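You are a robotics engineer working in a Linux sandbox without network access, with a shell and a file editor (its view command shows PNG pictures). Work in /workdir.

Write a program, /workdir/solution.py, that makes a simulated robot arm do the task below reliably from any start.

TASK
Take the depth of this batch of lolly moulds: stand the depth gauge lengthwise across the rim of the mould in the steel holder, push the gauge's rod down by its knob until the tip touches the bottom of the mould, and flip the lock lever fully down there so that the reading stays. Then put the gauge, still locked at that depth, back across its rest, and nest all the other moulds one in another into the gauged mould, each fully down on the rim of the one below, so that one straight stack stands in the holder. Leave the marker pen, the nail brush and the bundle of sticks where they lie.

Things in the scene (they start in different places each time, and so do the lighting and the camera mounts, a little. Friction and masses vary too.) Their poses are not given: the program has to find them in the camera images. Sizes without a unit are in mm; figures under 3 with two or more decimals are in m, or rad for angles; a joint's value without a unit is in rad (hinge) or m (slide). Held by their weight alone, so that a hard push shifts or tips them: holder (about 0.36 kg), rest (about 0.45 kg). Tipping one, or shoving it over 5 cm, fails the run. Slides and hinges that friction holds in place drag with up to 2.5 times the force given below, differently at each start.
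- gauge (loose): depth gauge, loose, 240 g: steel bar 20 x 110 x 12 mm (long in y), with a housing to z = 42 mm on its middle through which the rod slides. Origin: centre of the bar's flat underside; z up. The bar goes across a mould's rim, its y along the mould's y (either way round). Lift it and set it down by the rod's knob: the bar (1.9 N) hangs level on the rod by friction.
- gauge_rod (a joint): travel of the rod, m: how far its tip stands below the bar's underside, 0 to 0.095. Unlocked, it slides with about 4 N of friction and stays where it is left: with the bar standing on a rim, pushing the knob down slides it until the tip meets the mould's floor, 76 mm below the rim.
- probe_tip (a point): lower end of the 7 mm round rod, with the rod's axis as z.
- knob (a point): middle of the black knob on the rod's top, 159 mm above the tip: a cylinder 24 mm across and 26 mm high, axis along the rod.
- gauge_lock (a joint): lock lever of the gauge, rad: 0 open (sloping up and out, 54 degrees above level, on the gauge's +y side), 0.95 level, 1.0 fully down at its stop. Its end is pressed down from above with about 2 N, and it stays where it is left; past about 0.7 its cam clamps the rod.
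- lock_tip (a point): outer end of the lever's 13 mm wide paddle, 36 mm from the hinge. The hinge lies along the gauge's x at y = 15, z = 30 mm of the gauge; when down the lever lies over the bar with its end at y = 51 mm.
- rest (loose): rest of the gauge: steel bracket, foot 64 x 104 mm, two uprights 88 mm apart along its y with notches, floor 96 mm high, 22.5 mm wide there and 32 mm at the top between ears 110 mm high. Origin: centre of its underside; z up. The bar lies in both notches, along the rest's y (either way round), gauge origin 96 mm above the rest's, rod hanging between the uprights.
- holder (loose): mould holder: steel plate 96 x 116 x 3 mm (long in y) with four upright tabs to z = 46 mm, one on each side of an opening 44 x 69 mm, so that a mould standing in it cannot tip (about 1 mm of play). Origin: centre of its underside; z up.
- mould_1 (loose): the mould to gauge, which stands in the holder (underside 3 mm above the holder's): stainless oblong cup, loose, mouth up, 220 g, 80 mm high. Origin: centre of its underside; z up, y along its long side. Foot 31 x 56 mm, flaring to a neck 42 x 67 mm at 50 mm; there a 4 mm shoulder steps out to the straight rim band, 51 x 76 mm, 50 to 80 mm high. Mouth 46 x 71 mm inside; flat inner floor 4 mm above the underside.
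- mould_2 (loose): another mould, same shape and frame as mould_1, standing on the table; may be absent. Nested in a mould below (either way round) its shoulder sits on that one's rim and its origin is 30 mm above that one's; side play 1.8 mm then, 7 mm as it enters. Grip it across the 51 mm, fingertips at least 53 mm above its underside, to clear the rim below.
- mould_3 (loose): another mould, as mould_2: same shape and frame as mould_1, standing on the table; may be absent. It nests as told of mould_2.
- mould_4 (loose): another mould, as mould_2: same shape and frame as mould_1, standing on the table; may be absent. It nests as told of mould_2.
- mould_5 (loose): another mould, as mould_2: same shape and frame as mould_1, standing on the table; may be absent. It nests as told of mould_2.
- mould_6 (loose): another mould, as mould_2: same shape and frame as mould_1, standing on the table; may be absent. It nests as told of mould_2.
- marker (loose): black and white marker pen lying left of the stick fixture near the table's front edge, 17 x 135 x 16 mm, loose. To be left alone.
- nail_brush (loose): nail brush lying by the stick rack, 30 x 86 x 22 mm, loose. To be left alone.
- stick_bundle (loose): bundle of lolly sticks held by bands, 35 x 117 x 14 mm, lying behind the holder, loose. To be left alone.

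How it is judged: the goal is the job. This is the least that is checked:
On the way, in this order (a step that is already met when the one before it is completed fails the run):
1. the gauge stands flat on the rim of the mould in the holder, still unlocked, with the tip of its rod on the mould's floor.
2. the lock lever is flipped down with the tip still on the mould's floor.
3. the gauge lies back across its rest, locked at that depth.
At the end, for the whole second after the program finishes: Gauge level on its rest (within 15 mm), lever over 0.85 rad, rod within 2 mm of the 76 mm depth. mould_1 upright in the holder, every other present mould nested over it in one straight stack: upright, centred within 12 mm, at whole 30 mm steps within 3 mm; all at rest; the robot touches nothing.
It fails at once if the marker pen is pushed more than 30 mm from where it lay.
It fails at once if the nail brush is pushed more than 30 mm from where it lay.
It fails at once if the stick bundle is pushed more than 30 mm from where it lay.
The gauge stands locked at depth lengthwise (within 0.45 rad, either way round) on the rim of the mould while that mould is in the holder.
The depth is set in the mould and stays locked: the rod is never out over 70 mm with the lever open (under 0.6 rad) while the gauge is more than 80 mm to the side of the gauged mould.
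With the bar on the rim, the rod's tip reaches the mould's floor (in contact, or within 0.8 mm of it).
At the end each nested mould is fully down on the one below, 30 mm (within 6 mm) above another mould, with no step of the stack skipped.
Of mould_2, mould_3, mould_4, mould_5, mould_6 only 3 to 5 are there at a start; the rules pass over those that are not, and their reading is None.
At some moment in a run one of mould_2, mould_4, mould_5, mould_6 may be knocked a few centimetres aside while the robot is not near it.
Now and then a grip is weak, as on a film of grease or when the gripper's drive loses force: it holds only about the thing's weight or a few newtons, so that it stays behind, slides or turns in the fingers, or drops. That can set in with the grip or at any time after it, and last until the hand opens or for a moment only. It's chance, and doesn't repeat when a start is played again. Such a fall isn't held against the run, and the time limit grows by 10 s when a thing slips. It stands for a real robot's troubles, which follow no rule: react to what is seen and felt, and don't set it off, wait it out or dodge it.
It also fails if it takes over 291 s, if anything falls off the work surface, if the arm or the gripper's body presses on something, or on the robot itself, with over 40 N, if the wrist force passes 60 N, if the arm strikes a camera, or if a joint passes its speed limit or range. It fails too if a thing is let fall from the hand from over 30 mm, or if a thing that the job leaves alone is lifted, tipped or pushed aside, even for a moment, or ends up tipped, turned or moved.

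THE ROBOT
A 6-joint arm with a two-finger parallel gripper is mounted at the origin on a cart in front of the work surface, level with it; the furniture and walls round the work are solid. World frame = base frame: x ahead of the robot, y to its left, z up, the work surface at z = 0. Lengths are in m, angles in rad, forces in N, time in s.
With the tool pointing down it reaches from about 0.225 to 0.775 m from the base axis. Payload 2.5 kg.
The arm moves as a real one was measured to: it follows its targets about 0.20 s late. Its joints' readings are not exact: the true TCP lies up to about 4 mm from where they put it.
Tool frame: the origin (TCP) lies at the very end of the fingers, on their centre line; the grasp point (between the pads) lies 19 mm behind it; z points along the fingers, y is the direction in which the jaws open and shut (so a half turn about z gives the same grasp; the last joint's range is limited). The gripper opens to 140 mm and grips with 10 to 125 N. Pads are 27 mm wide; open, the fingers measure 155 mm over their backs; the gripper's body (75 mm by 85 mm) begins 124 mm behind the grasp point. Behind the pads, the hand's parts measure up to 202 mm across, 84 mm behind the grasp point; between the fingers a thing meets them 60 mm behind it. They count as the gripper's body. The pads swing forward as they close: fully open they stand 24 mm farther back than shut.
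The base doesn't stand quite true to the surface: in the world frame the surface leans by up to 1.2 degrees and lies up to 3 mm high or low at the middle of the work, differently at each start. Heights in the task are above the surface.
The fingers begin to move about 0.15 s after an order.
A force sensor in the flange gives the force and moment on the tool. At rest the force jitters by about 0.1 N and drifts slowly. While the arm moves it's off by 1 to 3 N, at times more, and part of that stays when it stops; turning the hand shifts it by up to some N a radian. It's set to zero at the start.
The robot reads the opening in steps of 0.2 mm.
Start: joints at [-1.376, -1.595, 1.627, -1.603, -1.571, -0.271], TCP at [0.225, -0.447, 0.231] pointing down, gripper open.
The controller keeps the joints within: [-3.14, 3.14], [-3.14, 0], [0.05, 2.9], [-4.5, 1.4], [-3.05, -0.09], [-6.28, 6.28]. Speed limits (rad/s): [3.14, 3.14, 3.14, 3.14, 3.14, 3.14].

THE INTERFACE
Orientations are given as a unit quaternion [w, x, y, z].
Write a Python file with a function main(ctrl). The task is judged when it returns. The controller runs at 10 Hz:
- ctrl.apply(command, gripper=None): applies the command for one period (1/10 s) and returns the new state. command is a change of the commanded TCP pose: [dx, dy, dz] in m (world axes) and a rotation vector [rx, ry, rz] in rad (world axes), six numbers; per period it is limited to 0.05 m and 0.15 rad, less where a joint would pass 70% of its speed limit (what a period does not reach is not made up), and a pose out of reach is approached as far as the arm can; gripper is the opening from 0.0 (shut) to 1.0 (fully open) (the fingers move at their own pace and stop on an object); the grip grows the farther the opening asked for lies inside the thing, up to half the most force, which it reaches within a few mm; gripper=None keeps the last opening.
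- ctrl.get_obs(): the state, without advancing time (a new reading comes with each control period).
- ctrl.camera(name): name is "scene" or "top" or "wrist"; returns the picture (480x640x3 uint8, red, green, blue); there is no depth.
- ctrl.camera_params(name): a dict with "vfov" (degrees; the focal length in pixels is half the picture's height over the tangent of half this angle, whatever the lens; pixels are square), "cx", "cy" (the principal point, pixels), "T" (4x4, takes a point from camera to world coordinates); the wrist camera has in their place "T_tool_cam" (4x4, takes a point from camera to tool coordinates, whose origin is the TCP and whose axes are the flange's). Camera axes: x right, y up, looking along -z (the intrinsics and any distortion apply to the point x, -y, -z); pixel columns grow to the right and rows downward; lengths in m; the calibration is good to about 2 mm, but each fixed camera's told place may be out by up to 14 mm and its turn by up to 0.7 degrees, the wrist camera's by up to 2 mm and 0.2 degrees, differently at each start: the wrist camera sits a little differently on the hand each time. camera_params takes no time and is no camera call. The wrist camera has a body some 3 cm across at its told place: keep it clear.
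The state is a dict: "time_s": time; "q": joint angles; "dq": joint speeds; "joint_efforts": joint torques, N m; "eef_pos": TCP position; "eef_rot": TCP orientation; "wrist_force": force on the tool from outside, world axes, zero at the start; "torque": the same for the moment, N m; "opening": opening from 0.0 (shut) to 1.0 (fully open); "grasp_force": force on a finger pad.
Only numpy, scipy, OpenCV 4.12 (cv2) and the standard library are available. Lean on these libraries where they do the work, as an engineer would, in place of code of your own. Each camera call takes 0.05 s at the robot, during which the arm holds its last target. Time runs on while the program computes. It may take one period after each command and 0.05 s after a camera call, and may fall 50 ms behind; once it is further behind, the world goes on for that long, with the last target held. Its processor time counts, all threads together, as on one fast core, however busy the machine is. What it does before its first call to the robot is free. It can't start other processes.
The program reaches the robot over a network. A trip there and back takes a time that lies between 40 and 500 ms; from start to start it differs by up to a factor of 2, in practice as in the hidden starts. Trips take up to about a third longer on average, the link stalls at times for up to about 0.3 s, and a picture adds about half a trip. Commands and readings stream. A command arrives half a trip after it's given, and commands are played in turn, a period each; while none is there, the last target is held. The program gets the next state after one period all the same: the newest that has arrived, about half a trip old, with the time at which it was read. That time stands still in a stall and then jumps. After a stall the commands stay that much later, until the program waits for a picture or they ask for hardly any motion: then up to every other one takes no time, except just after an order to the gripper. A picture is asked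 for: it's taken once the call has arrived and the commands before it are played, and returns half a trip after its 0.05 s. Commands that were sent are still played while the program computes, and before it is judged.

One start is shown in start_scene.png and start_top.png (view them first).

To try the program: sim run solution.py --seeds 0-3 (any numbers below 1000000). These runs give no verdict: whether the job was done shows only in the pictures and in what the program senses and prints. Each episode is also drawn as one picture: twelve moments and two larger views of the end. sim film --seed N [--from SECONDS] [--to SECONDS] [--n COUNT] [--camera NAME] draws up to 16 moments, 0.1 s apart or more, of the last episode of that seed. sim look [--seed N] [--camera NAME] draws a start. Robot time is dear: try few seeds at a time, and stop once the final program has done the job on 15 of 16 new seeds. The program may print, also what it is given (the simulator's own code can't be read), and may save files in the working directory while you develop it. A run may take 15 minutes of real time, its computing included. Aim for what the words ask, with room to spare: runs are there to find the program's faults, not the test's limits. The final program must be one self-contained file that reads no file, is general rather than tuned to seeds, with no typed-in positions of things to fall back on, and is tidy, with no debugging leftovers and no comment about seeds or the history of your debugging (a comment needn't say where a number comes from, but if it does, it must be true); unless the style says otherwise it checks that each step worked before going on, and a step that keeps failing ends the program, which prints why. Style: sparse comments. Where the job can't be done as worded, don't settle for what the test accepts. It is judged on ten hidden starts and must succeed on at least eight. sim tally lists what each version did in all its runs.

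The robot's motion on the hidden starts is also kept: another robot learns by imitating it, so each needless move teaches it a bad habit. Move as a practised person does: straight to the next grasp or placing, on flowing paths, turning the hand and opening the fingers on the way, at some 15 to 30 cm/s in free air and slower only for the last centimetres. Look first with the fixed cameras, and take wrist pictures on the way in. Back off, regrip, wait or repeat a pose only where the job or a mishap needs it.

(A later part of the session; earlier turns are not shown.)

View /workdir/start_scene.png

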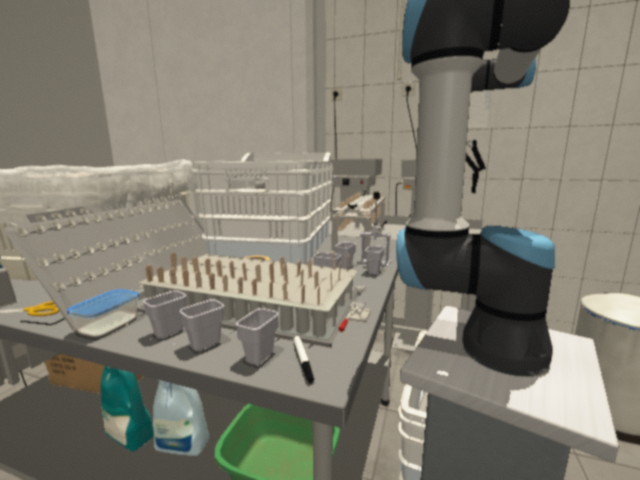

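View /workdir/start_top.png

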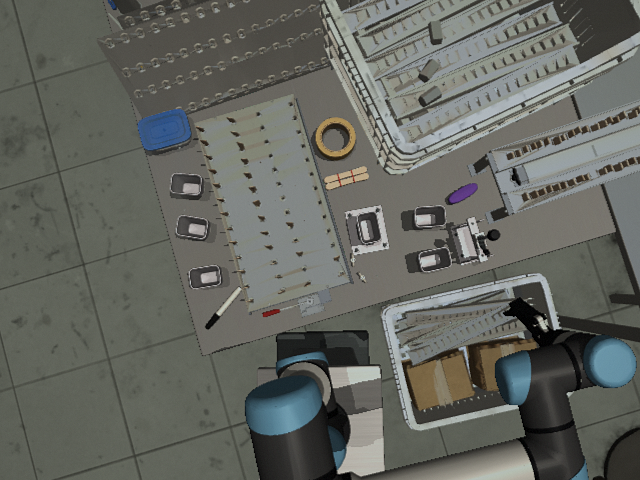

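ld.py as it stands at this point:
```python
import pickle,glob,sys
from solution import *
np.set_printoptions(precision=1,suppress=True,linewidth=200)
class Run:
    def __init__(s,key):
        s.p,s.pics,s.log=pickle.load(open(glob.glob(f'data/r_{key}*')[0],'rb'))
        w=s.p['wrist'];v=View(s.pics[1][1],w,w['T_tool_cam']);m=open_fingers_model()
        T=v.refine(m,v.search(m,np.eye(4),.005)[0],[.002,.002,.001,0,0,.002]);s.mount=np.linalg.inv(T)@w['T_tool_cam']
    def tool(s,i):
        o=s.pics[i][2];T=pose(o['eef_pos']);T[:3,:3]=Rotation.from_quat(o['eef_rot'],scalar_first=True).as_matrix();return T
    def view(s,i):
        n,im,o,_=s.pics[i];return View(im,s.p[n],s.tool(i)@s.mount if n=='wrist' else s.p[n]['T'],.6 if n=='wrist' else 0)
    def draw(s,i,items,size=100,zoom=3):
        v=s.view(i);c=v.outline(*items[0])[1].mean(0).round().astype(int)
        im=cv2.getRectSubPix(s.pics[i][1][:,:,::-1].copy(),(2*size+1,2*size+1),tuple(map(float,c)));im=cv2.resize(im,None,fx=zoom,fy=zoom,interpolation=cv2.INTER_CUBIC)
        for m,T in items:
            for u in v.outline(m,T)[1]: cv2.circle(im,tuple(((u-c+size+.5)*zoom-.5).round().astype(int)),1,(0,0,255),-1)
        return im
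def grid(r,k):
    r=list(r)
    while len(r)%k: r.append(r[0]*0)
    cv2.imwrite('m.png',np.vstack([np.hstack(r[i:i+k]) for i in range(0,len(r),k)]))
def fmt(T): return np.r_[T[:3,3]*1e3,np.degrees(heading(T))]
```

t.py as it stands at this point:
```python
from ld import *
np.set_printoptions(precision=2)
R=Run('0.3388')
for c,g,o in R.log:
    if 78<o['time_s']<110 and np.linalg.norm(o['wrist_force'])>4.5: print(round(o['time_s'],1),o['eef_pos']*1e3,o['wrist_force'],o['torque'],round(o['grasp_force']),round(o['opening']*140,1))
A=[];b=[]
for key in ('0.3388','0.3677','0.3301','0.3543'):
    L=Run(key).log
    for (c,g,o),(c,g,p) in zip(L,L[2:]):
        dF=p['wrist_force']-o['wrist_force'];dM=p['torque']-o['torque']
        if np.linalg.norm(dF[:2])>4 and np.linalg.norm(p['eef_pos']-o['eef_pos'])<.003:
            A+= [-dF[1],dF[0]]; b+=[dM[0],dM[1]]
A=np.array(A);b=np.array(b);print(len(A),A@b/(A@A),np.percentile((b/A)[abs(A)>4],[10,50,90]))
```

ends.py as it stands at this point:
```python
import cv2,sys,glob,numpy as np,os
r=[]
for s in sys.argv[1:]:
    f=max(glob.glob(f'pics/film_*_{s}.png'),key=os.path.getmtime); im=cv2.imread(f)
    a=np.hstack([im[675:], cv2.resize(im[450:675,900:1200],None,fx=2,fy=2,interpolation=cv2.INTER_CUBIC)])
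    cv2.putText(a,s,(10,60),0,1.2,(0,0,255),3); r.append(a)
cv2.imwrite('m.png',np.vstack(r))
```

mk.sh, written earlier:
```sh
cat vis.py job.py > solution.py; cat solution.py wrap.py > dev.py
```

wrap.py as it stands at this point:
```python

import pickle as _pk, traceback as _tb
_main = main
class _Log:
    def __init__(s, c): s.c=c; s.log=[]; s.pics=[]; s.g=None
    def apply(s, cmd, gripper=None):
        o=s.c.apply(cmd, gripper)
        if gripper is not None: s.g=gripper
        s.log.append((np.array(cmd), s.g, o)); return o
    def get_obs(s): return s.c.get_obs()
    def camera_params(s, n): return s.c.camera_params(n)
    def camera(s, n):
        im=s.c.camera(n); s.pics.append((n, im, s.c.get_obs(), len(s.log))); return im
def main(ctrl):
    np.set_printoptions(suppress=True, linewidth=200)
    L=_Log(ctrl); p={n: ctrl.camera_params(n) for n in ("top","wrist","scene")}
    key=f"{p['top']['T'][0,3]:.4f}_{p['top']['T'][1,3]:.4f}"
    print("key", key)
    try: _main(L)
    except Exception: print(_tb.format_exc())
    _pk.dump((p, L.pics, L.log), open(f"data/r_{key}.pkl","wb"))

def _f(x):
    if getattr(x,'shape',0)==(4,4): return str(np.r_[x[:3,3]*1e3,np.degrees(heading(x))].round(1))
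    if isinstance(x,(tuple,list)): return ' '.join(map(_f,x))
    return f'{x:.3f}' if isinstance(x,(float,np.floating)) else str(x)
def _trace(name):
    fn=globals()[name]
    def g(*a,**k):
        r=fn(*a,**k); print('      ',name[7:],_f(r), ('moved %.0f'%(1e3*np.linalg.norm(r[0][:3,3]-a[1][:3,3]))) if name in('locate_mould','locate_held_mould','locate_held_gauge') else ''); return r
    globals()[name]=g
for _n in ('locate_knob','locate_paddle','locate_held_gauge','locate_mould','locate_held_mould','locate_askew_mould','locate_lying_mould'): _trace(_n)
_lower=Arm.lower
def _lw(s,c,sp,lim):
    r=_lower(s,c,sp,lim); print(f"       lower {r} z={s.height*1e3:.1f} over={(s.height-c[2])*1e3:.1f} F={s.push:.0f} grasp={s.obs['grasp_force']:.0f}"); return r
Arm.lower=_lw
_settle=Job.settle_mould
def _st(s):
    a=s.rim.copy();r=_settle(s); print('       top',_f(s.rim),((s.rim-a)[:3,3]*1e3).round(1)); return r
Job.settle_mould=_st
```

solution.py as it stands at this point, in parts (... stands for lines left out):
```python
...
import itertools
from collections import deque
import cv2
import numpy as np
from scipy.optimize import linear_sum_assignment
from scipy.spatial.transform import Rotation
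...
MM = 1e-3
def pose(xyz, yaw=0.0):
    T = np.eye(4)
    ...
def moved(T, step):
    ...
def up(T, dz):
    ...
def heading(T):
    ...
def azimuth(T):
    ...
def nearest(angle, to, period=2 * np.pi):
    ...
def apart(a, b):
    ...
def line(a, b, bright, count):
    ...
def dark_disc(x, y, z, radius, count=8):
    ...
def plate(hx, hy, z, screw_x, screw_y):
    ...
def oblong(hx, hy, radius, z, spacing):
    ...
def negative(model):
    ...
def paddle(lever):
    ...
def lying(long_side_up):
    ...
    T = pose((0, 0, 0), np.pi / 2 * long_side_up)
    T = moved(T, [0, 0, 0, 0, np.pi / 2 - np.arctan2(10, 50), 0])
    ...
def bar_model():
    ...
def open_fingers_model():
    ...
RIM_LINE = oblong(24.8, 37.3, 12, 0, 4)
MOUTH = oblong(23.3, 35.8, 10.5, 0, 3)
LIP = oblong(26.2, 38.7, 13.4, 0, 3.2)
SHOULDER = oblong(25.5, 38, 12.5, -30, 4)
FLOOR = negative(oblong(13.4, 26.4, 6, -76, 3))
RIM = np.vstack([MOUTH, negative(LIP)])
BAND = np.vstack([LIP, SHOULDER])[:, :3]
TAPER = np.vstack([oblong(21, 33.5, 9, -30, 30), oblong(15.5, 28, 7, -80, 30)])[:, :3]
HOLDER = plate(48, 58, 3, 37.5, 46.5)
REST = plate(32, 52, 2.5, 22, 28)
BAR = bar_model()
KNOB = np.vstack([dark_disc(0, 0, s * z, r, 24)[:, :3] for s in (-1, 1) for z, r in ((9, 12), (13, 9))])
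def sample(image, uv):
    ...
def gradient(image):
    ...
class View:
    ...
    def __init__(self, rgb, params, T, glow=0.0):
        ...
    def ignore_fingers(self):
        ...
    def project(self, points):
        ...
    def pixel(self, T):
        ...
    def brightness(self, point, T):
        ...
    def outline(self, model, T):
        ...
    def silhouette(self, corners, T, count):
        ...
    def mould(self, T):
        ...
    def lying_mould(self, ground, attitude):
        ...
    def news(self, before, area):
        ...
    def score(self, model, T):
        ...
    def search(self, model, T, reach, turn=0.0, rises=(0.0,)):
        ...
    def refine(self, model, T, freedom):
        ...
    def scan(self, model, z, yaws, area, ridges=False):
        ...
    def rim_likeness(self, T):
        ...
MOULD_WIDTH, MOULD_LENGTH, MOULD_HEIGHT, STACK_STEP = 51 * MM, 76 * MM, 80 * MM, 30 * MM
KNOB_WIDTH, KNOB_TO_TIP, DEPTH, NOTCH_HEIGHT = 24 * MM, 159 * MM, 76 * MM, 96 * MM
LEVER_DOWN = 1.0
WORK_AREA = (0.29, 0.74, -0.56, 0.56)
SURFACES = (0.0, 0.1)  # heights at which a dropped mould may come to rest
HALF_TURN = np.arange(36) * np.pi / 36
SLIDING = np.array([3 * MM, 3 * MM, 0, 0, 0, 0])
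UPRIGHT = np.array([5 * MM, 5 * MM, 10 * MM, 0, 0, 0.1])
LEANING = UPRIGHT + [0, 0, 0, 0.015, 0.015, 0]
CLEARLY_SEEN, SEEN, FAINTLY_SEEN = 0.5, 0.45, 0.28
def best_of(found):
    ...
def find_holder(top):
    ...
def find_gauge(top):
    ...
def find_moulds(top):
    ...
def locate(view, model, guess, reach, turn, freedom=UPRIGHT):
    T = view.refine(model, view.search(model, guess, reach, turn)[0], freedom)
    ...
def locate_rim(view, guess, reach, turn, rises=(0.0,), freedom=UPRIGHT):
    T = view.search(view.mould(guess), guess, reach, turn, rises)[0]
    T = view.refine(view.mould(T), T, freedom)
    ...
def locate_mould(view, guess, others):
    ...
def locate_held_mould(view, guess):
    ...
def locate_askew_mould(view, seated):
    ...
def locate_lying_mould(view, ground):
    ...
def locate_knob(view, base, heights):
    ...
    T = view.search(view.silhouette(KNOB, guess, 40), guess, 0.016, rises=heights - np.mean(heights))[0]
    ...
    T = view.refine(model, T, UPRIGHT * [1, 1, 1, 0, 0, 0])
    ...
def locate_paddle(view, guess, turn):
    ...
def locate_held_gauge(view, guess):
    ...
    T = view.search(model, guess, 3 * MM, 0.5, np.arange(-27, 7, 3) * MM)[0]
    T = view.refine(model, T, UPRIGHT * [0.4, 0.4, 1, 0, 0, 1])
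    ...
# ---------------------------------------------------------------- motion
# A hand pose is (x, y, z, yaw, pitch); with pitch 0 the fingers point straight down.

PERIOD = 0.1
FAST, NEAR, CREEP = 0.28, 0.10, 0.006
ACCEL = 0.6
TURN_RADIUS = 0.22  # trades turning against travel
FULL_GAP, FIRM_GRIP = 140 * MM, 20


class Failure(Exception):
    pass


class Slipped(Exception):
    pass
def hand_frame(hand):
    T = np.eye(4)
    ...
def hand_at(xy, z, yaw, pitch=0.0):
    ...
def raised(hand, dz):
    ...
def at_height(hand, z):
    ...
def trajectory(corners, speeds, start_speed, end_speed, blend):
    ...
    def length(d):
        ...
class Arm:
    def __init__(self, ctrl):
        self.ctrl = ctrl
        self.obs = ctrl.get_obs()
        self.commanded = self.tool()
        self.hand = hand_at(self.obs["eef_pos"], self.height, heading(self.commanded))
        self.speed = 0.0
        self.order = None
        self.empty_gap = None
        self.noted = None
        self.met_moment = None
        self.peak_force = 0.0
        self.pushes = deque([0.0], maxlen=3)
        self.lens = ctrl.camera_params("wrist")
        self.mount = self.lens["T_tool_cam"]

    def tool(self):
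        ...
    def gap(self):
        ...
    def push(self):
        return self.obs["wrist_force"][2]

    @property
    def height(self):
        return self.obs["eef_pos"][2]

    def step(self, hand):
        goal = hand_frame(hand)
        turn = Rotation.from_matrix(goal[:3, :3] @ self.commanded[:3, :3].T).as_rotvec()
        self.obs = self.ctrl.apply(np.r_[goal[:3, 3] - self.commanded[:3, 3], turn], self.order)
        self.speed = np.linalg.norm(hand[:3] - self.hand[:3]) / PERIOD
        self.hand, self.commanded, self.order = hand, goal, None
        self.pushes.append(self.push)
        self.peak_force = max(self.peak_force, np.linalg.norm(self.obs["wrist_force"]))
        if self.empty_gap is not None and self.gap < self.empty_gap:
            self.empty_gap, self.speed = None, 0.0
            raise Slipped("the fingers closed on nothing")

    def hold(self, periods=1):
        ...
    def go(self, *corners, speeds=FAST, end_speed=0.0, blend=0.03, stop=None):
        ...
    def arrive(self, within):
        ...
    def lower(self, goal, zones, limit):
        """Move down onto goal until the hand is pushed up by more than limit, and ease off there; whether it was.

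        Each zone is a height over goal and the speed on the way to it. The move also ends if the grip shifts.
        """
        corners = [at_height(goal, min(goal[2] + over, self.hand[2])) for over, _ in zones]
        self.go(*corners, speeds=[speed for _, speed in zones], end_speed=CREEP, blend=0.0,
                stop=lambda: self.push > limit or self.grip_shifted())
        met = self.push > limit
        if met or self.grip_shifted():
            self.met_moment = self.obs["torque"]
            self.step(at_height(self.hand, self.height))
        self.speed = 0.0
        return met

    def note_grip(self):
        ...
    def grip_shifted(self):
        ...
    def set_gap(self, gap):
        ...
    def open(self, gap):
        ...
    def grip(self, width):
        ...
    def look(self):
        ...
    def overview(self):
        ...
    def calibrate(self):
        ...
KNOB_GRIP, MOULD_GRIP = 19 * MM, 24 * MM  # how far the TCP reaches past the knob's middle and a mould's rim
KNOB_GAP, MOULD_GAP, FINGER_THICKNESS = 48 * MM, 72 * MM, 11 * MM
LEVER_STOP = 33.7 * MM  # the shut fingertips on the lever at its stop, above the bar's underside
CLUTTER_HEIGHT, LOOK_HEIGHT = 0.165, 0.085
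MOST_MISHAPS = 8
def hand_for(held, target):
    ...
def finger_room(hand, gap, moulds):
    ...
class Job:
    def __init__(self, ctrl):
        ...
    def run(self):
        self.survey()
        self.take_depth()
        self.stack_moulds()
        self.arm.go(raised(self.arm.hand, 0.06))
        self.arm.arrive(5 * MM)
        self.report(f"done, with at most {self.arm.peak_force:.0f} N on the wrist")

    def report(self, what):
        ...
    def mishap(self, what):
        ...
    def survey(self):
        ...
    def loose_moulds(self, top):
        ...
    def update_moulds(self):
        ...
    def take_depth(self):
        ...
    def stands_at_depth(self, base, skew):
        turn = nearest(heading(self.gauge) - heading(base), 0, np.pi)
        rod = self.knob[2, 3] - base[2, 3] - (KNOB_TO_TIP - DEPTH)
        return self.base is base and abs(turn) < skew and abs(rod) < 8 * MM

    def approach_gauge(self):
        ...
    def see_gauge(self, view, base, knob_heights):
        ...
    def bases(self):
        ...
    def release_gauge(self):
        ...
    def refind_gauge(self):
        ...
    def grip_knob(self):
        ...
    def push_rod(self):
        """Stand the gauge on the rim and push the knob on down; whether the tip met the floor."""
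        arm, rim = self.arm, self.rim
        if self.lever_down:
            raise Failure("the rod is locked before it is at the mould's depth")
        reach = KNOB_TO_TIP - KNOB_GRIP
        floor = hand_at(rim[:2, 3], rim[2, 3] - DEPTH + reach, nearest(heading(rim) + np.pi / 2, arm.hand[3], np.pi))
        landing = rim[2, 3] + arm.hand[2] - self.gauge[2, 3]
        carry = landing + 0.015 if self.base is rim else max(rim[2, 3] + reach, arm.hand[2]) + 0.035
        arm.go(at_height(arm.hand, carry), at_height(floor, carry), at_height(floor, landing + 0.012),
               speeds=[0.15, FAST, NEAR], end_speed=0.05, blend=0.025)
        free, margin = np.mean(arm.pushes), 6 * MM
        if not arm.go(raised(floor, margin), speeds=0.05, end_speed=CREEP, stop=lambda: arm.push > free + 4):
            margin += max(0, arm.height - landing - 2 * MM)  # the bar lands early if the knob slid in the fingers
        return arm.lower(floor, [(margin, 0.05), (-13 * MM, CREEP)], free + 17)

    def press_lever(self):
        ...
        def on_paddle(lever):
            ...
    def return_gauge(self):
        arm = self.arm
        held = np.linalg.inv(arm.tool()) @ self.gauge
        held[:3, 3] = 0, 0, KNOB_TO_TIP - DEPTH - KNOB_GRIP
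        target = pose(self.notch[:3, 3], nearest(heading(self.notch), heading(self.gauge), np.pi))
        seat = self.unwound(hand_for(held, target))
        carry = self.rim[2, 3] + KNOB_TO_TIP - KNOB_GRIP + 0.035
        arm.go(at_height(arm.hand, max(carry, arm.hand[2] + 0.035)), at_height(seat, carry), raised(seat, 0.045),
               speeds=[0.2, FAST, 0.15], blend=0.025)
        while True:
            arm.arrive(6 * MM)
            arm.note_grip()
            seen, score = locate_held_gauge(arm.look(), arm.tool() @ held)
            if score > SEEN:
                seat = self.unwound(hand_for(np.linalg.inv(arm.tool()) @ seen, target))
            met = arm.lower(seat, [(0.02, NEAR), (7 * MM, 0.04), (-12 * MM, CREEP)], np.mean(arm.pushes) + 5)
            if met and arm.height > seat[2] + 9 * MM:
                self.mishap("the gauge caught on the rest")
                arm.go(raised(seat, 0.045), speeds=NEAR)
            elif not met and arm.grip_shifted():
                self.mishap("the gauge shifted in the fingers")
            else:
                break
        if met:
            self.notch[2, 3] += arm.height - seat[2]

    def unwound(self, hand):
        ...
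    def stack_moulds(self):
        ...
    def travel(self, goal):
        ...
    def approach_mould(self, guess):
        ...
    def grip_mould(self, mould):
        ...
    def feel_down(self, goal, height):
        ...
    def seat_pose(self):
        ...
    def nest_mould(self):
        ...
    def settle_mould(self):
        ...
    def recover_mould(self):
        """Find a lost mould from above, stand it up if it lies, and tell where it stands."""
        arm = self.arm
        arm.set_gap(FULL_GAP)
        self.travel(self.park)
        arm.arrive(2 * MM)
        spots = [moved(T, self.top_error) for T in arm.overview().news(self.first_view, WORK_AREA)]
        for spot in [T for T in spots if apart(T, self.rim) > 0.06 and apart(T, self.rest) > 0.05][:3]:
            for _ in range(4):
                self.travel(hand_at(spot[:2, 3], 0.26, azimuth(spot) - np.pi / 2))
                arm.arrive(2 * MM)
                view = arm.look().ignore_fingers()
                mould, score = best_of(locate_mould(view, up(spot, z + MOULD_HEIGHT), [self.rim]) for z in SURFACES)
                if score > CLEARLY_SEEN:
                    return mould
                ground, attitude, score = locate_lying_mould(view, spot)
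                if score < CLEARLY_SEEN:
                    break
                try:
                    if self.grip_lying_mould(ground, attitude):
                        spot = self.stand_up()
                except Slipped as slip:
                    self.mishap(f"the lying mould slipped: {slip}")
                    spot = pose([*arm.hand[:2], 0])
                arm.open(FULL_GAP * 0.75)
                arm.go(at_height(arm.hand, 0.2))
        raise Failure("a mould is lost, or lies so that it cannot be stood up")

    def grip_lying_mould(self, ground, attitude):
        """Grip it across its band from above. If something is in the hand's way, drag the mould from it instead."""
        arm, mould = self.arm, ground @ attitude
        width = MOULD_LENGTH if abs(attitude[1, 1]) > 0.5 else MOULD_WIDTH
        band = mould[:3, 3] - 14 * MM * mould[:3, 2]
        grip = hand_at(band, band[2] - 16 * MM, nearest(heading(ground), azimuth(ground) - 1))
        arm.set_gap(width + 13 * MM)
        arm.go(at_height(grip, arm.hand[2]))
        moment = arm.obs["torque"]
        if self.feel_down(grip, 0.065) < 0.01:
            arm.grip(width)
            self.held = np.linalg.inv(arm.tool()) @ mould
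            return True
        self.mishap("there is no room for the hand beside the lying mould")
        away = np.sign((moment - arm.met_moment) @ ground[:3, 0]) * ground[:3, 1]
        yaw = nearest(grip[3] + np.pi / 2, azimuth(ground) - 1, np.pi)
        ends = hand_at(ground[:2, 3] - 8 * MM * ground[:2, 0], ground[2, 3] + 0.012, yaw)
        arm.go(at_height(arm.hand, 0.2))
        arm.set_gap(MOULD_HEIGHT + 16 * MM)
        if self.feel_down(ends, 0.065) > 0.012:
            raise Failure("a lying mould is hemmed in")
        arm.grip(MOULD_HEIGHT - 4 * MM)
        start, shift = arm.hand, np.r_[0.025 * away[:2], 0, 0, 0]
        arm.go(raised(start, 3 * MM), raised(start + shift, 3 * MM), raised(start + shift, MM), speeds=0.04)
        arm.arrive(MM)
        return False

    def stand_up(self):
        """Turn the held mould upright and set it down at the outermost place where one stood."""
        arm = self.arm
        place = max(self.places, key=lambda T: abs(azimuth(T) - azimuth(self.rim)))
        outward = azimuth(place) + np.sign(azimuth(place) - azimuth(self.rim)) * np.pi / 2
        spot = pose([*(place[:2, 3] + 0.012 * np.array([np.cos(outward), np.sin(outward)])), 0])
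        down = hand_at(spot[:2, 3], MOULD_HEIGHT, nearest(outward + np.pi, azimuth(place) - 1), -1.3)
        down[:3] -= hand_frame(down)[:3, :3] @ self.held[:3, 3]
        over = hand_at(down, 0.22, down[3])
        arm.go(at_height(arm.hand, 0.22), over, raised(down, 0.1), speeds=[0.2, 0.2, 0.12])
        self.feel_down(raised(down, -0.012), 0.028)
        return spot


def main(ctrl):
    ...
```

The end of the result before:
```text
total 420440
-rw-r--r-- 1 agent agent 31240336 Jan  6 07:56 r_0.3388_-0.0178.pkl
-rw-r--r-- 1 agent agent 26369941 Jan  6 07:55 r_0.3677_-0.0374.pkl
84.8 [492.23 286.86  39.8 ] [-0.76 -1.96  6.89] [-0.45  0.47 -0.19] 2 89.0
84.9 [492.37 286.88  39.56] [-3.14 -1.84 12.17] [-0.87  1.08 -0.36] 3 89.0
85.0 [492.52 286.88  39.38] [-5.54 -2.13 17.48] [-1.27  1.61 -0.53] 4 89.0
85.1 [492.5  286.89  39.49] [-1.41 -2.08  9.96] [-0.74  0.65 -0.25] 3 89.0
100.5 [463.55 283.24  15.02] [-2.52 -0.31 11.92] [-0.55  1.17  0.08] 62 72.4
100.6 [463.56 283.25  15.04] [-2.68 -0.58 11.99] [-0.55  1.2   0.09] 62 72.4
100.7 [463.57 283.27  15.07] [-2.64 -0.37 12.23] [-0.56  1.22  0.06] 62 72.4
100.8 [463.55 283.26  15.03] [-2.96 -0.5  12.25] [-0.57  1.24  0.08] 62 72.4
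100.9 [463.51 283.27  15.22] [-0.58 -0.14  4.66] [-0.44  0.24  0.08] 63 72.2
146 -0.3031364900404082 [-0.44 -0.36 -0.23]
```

```bash
cd /workdir && cp solution.py v5.py && python3 - <<'E'
def sub(f, pairs):
    s=open(f).read()
    for a,b in pairs:
        assert s.count(a)==1,(a,s.count(a))
        s=s.replace(a,b)
    open(f,'w').write(s)
sub('job.py',[
("FULL_GAP, FIRM_GRIP = 140 * MM, 20\n","FULL_GAP, FIRM_GRIP = 140 * MM, 20\nSENSOR_TO_TCP = 0.28\n"),
("""        self.peak_force = 0.0
""",""),
("""        self.peak_force = max(self.peak_force, np.linalg.norm(self.obs["wrist_force"]))
""",""),
("""        self.report(f"done, with at most {self.arm.peak_force:.0f} N on the wrist")
""","""        self.report("done")
"""),
("""    def step(self, hand):
""","""    def tip_moment(self):
        return self.obs["torque"] - SENSOR_TO_TCP * np.cross(self.tool()[:3, 2], self.obs["wrist_force"])

    def step(self, hand):
"""),
("""        corners = [at_height(goal, min(goal[2] + over, self.hand[2])) for over, _ in zones]
""","""        corners = [at_height(goal, min(goal[2] + over, self.hand[2])) for over, _ in zones]
        free_moment = self.tip_moment()
"""),
("""self.met_moment = self.obs["torque"]""","self.met_moment = self.tip_moment() - free_moment"),
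("abs(rod) < 8 * MM","-14 * MM < rod < 8 * MM"),
("np.mean(arm.pushes), 6 * MM","np.mean(arm.pushes), 7 * MM"),
("(-13 * MM, CREEP)","(-22 * MM, CREEP)"),
("(7 * MM, 0.04), (-12 * MM, CREEP)]","(7 * MM, 0.04), (-15 * MM, CREEP)]"),
("""            for _ in range(4):
                self.travel(hand_at(spot""","""            for attempt in range(5):
                self.travel(hand_at(spot"""),
("""                        spot = self.stand_up()
""","""                        spot = self.stand_up()
                    elif attempt > 1 or not self.drag_clear(ground):
                        raise Failure("a lying mould is hemmed in")
"""),
])
s=open('job.py').read()
i=s.index("    def grip_lying_mould"); j=s.index("    def stand_up")
s=s[:i]+'''    def grip_lying_mould(self, ground, attitude):
        """Grip it across its band from above; False if something is in the hand's way."""
        arm, mould = self.arm, ground @ attitude
        width = MOULD_LENGTH if abs(attitude[1, 1]) > 0.5 else MOULD_WIDTH
        band = mould[:3, 3] - 14 * MM * mould[:3, 2]
        grip = hand_at(band, band[2] - 16 * MM, nearest(heading(ground), azimuth(ground) - 1))
        arm.set_gap(width + 13 * MM)
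        if self.feel_down(grip, 0.085) > 0.01:
            self.mishap("there is no room for the hand beside the lying mould")
            return False
        arm.grip(width)
        self.held = np.linalg.inv(arm.tool()) @ mould
        return True

    def drag_clear(self, ground):
        """Take the lying mould by its ends and draw it away from what the hand just met; whether it came."""
        arm = self.arm
        away = -np.sign(arm.met_moment @ ground[:3, 0]) * ground[:3, 1]
        yaw = nearest(arm.hand[3] + np.pi / 2, azimuth(ground) - 1, np.pi)
        ends = hand_at(ground[:2, 3] - 8 * MM * ground[:2, 0], ground[2, 3] + 0.012, yaw)
        arm.go(at_height(arm.hand, 0.2))
        arm.set_gap(MOULD_HEIGHT + 16 * MM)
        if self.feel_down(ends, 0.065) > 0.012:
            return False
        arm.grip(MOULD_HEIGHT - 4 * MM)
        start = raised(arm.hand, 3 * MM)
        arm.go(start)
        arm.hold(5)
        free = arm.obs["wrist_force"]
        for way in (away, -away):
            if arm.go(start + [*0.028 * way[:2], 0, 0, 0], speeds=CREEP,
                      stop=lambda: (free - arm.obs["wrist_force"]) @ way > 8):
                arm.go(raised(arm.hand, -2 * MM))
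                return True
        return False

'''+s[j:]
open('job.py','w').write(s)
sub('wrap.py',[
("    try: _main(L)","    global _save\n    _save=lambda: _pk.dump((p, L.pics, L.log), open(f'data/r_{key}.pkl','wb'))\n    try: _main(L)"),
("""grasp={s.obs['grasp_force']:.0f}"); return r""","""grasp={s.obs['grasp_force']:.0f}", s.obs['wrist_force'].round(1), np.round(s.met_moment,2) if r else ''); return r"""),
("Job.settle_mould=_st","Job.settle_mould=_st\n_dc=Job.drag_clear\ndef _d(s,g):\n    _save(); r=_dc(s,g); print('       drag',r,(s.arm.hand[:3]*1e3).round()); _save(); return r\nJob.drag_clear=_d"),
])
E
sh mk.sh; awk 'length>120' solution.py; sim run dev.py --seeds 31
```

```text
seed 31: ran (142.83 s, 4.78 s of it while the program computed)
  peaks (forces smoothed over 0.04 s; joint_speed as a share of its limit): {'wrist_N': 35.08, 'joint_speed': 0.5}
  printed:
    key 0.3265_-0.0281
      0.0 s: found the gauge, the holder and 4 loose moulds
           knob [ 476.4 -388.5  212.2   86.3] 0.830 
           paddle [ 476.3 -388.4   95.2   84.2] 0.000 0.670 
           lower True z=140.7 over=-10.2 F=24 grasp=64 [-2.  -1.2 24.5] [0.3  0.01 0.  ]
           knob [ 459.7 -160.   162.7  107.3] 0.850 
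           paddle [ 459.1 -160.2   86.9  108.5] 0.000 0.753 
           lower True z=116.0 over=2.6 F=18 grasp=9 [-6.8 -5.6 17.8] [0.31 0.09 0.02]
           held_gauge [ 480.  -387.8  140.3   87.2] 0.779 moved 2
           lower True z=156.1 over=-3.6 F=5 grasp=62 [-2.3 -4.1  5.2] [-0.01 -0.15 -0.02]
           knob [ 478.  -387.1  177.2   86.3] 0.833 
           paddle [ 479.  -387.2   91.6   85.7] 1.000 0.827 
     23.8 s: the gauge lies on its rest, locked at the mould's depth
           mould [ 415.  -289.7   77.8   12.2] 0.693 moved 3
           held_mould [ 460.7 -156.6  140.4  -72.6] 0.451 moved 1
           lower True z=90.0 over=1.7 F=13 grasp=64 [-1.3 -0.6 13. ] [ 0.31 -0.17  0.05]
           top [ 460.1 -157.3  113.4  106.6] [-1.1 -0.2 31.1]
     33.0 s: mould 1 is nested
           mould [ 540.  -273.5   81.3    6.1] 0.706 moved 2
           held_mould [ 459.1 -156.9  171.5  -73.4] 0.449 moved 0
           lower True z=120.1 over=0.3 F=14 grasp=64 [-4.4 -1.7 13.5] [0.31 0.05 0.02]
           top [ 459.5 -157.4  143.3  106.7] [-0.6 -0.1 29.9]
     42.1 s: mould 2 is nested
           mould [382.9 269.3  80.6   9.2] 0.703 moved 3
           held_mould [ 457.9 -157.2  202.1  -73.4] 0.453 moved 1
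           lower True z=149.6 over=0.7 F=10 grasp=63 [-3.5 -2.7 10.3] [0.29 0.29 0.02]
           top [ 459.  -157.5  173.1  106.5] [-0.5 -0.2 29.8]
     53.1 s: mould 3 is nested
           mould [552.2 301.6  93.8 178.6] 0.308 moved 37
           mould [556.2 303.3  83.2 179. ] 0.294 moved 5
           mould [556.9 304.   80.7 179.5] 0.310 moved 1
     58.1 s: a mould does not stand where it stood
           mould [563.  281.5  59.9   0.5] 0.288 moved 34
           mould [655.9 294.5 202.9  15.7] 0.222 moved 74
           lying_mould [586.1 296.    6.3   0.1] [34.9  0.  30.9  0. ] 0.738 
           lower True z=87.8 over=69.4 F=13 grasp=6 [-5.7  5.5 12.9] [-0.39  0.12 -0.07]
     74.7 s: there is no room for the hand beside the lying mould
           lower False z=21.2 over=2.9 F=0 grasp=0 [ 0.4 -1.3  0. ] 
           drag True [578. 324.  19.]
           mould [564.4 323.1  64.1   0.4] 0.353 moved 37
           mould [651.4 280.4 201.7 106.1] 0.292 moved 71
           lying_mould [586.1 330.6  -1.3   0.4] [34.9  0.  30.9  0. ] 0.736 
           lower False z=13.2 over=2.4 F=0 grasp=0 [-3.2  0.4  0.1] 
           lower True z=62.8 over=12.7 F=14 grasp=65 [-10.1   0.4  14.4] [-0.32 -0.15 -0.11]
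           mould [366.5 291.2  80.1 126. ] 0.700 moved 17
           mould [383.6 276.6 188.4 125.8] 0.287 moved 10
           mould [367.2 290.2  81.3 125.2] 0.664 moved 2
           held_mould [ 457.9 -157.8  231.2  106.7] 0.448 moved 0
           lower True z=180.0 over=0.5 F=14 grasp=64 [-3.8 -2.5 14.5] [0.18 0.24 0.01]
           top [ 458.8 -157.9  202.8  106.7] [-0.2 -0.4 29.7]
    140.3 s: mould 4 is nested
    141.4 s: done
seed 31 drawn, picture: /workdir/pics/film_52_31.png
1 run
```

View /workdir/pics/film_52_31.png

```bash
cd /workdir && sim film --seed 31 --from 100 --to 136 --n 16 --camera scene; cp $(ls -t pics/*.png | head -1) a.png
```

View /workdir/a.png

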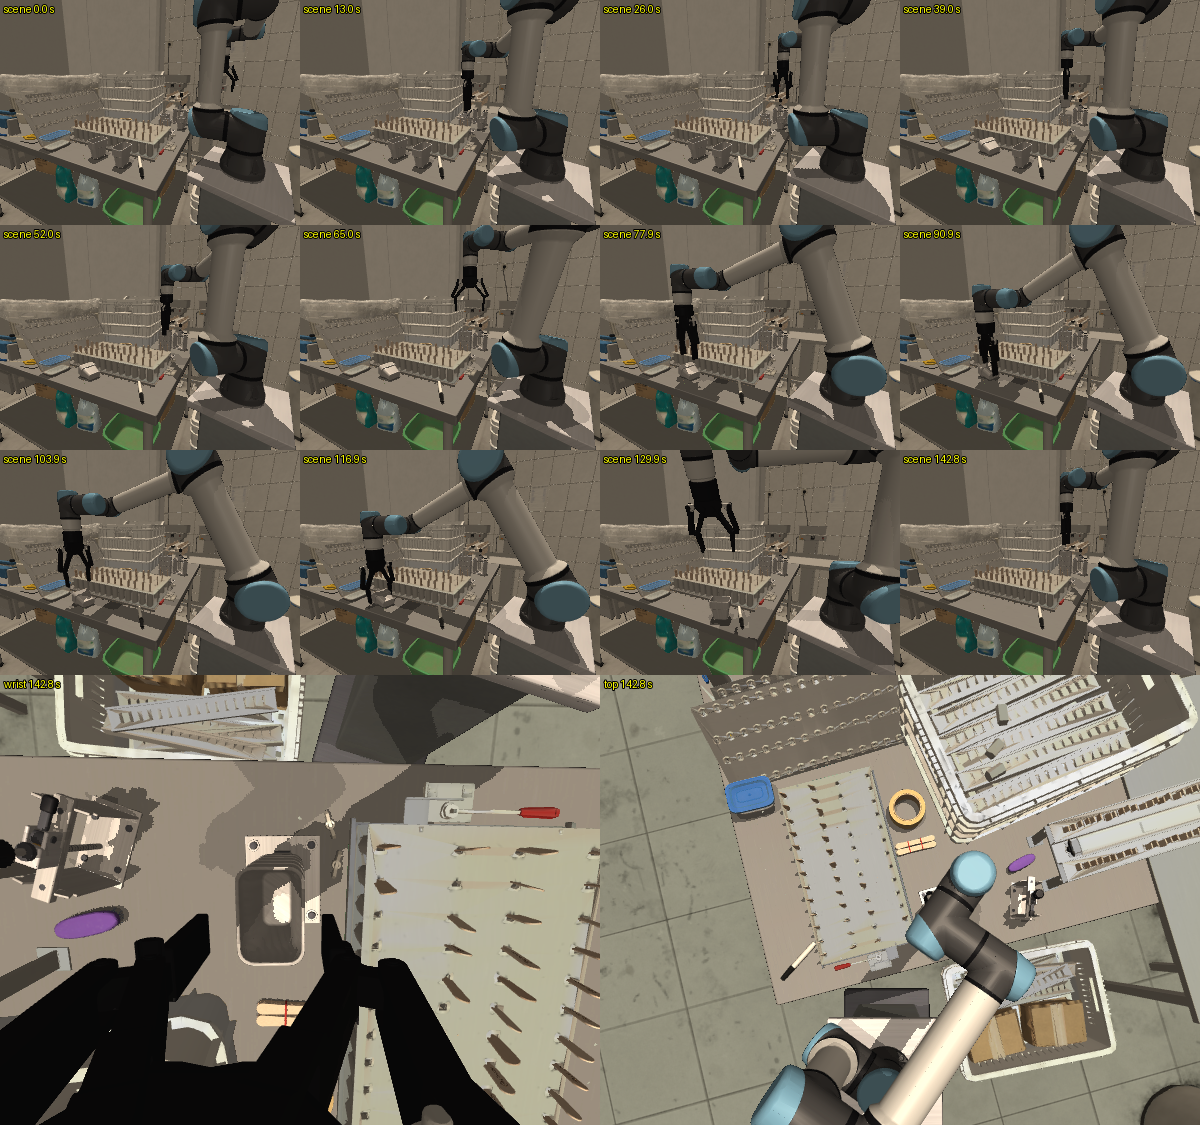

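```text
picture: /workdir/pics/part_3_31.png
```

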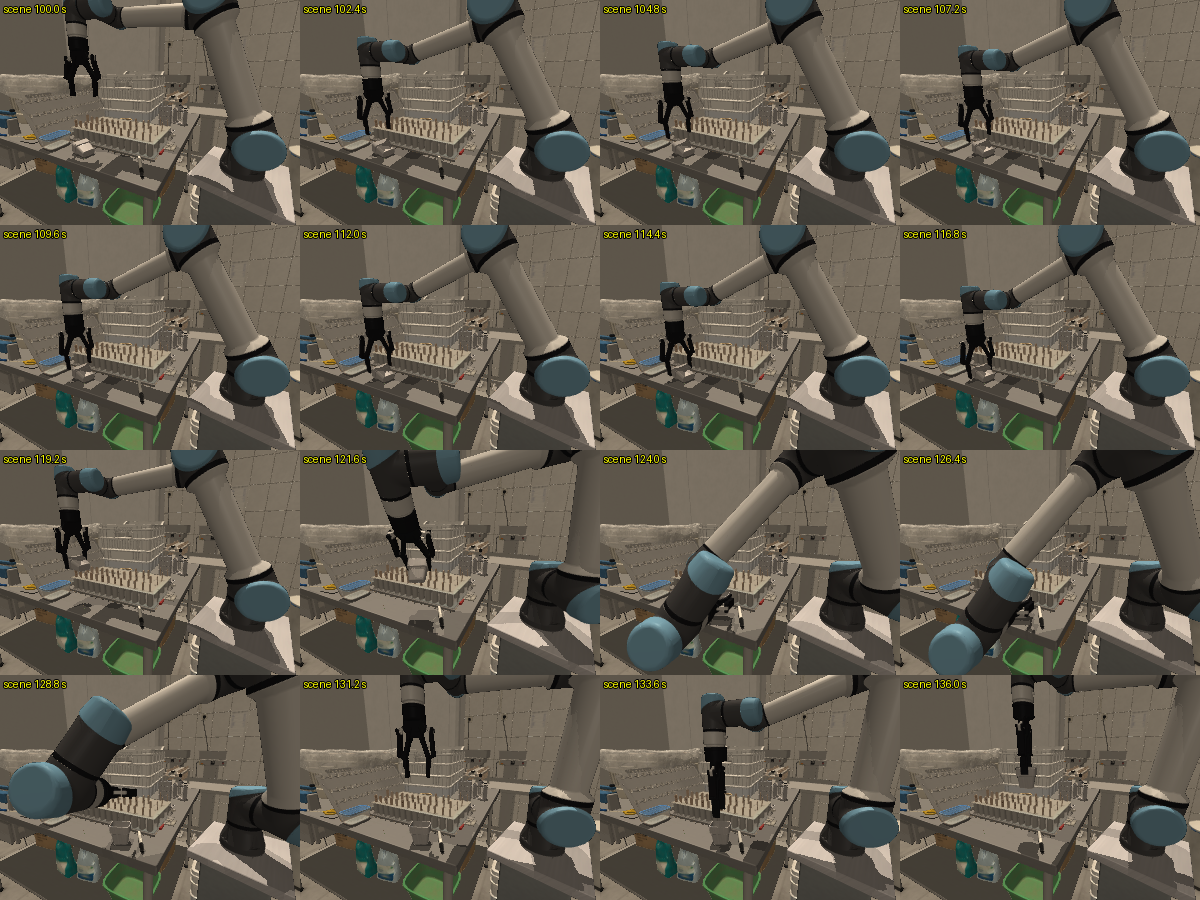

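```bash
cd /workdir && cat > t.py <<'E'
from ld import *
for key in ('0.3265','0.3388','0.3677'):
    R=Run(key); cam=R.p['scene']['T'][:3,3]
    d=[np.linalg.norm(o['eef_pos']-k*Rotation.from_quat(o['eef_rot'],scalar_first=True).as_matrix()[:,2]-cam) for c,g,o in R.log for k in (.28,.38,.44)]
    tops=[p[1].astype(int) for p in R.pics if p[0]=='top']
    print(key,cam*1e3,min(d), 'marker patch diff', (np.abs(tops[0]-tops[-1])[280:330,190:225].max(2)>25).sum())
E
python3 t.py; sim run solution.py --seeds 32-35 && python3 ends.py 32 33 34 35
```

View /workdir/m.png

```text
0.3265 [-64.  627.  356.8] 0.20956339068061958 marker patch diff 308
0.3388 [-32.4 656.  347.7] 0.18362300760305797 marker patch diff 58
0.3677 [-32.  640.9 363.2] 0.19163665399042074 marker patch diff 199
seed 32: ran (79.76 s, 1.84 s of it while the program computed)
  peaks (forces smoothed over 0.04 s; joint_speed as a share of its limit): {'wrist_N': 42.62, 'joint_speed': 0.49}
  printed:
      0.0 s: found the gauge, the holder and 5 loose moulds
     22.6 s: the gauge lies on its rest, locked at the mould's depth
     32.5 s: mould 1 is nested
     41.7 s: a mould shifted in the fingers
     42.3 s: a mould shifted in the fingers
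     43.6 s: mould 2 is nested
     54.4 s: mould 3 is nested
     65.4 s: mould 4 is nested
     77.2 s: mould 5 is nested
     78.4 s: done
seed 33: ran (64.09 s, 1.74 s of it while the program computed)
  peaks (forces smoothed over 0.04 s; joint_speed as a share of its limit): {'wrist_N': 29.79, 'joint_speed': 0.48}
  printed:
      0.0 s: found the gauge, the holder and 4 loose moulds
     20.4 s: the gauge lies on its rest, locked at the mould's depth
     29.9 s: mould 1 is nested
     39.4 s: mould 2 is nested
     50.2 s: mould 3 is nested
     61.5 s: mould 4 is nested
     62.7 s: done
seed 34: ran (65.35 s, 1.72 s of it while the program computed)
  peaks (forces smoothed over 0.04 s; joint_speed as a share of its limit): {'wrist_N': 31.31, 'joint_speed': 0.48}
  printed:
      0.0 s: found the gauge, the holder and 4 loose moulds
     21.2 s: the gauge lies on its rest, locked at the mould's depth
     30.8 s: mould 1 is nested
     40.9 s: mould 2 is nested
     51.8 s: mould 3 is nested
     62.8 s: mould 4 is nested
     64.0 s: done
seed 35: ran (52.48 s, 1.22 s of it while the program computed)
  peaks (forces smoothed over 0.04 s; joint_speed as a share of its limit): {'wrist_N': 20.74, 'joint_speed': 0.5}
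  printed:
      0.0 s: found the gauge, the holder and 3 loose moulds
     20.0 s: the gauge lies on its rest, locked at the mould's depth
     28.9 s: mould 1 is nested
     39.5 s: mould 2 is nested
     50.0 s: mould 3 is nested
     51.1 s: done
seed 32 drawn, picture: /workdir/pics/film_56_32.png
seed 33 drawn, picture: /workdir/pics/film_56_33.png
seed 34 drawn, picture: /workdir/pics/film_56_34.png
seed 35 drawn, picture: /workdir/pics/film_56_35.png
4 run
```

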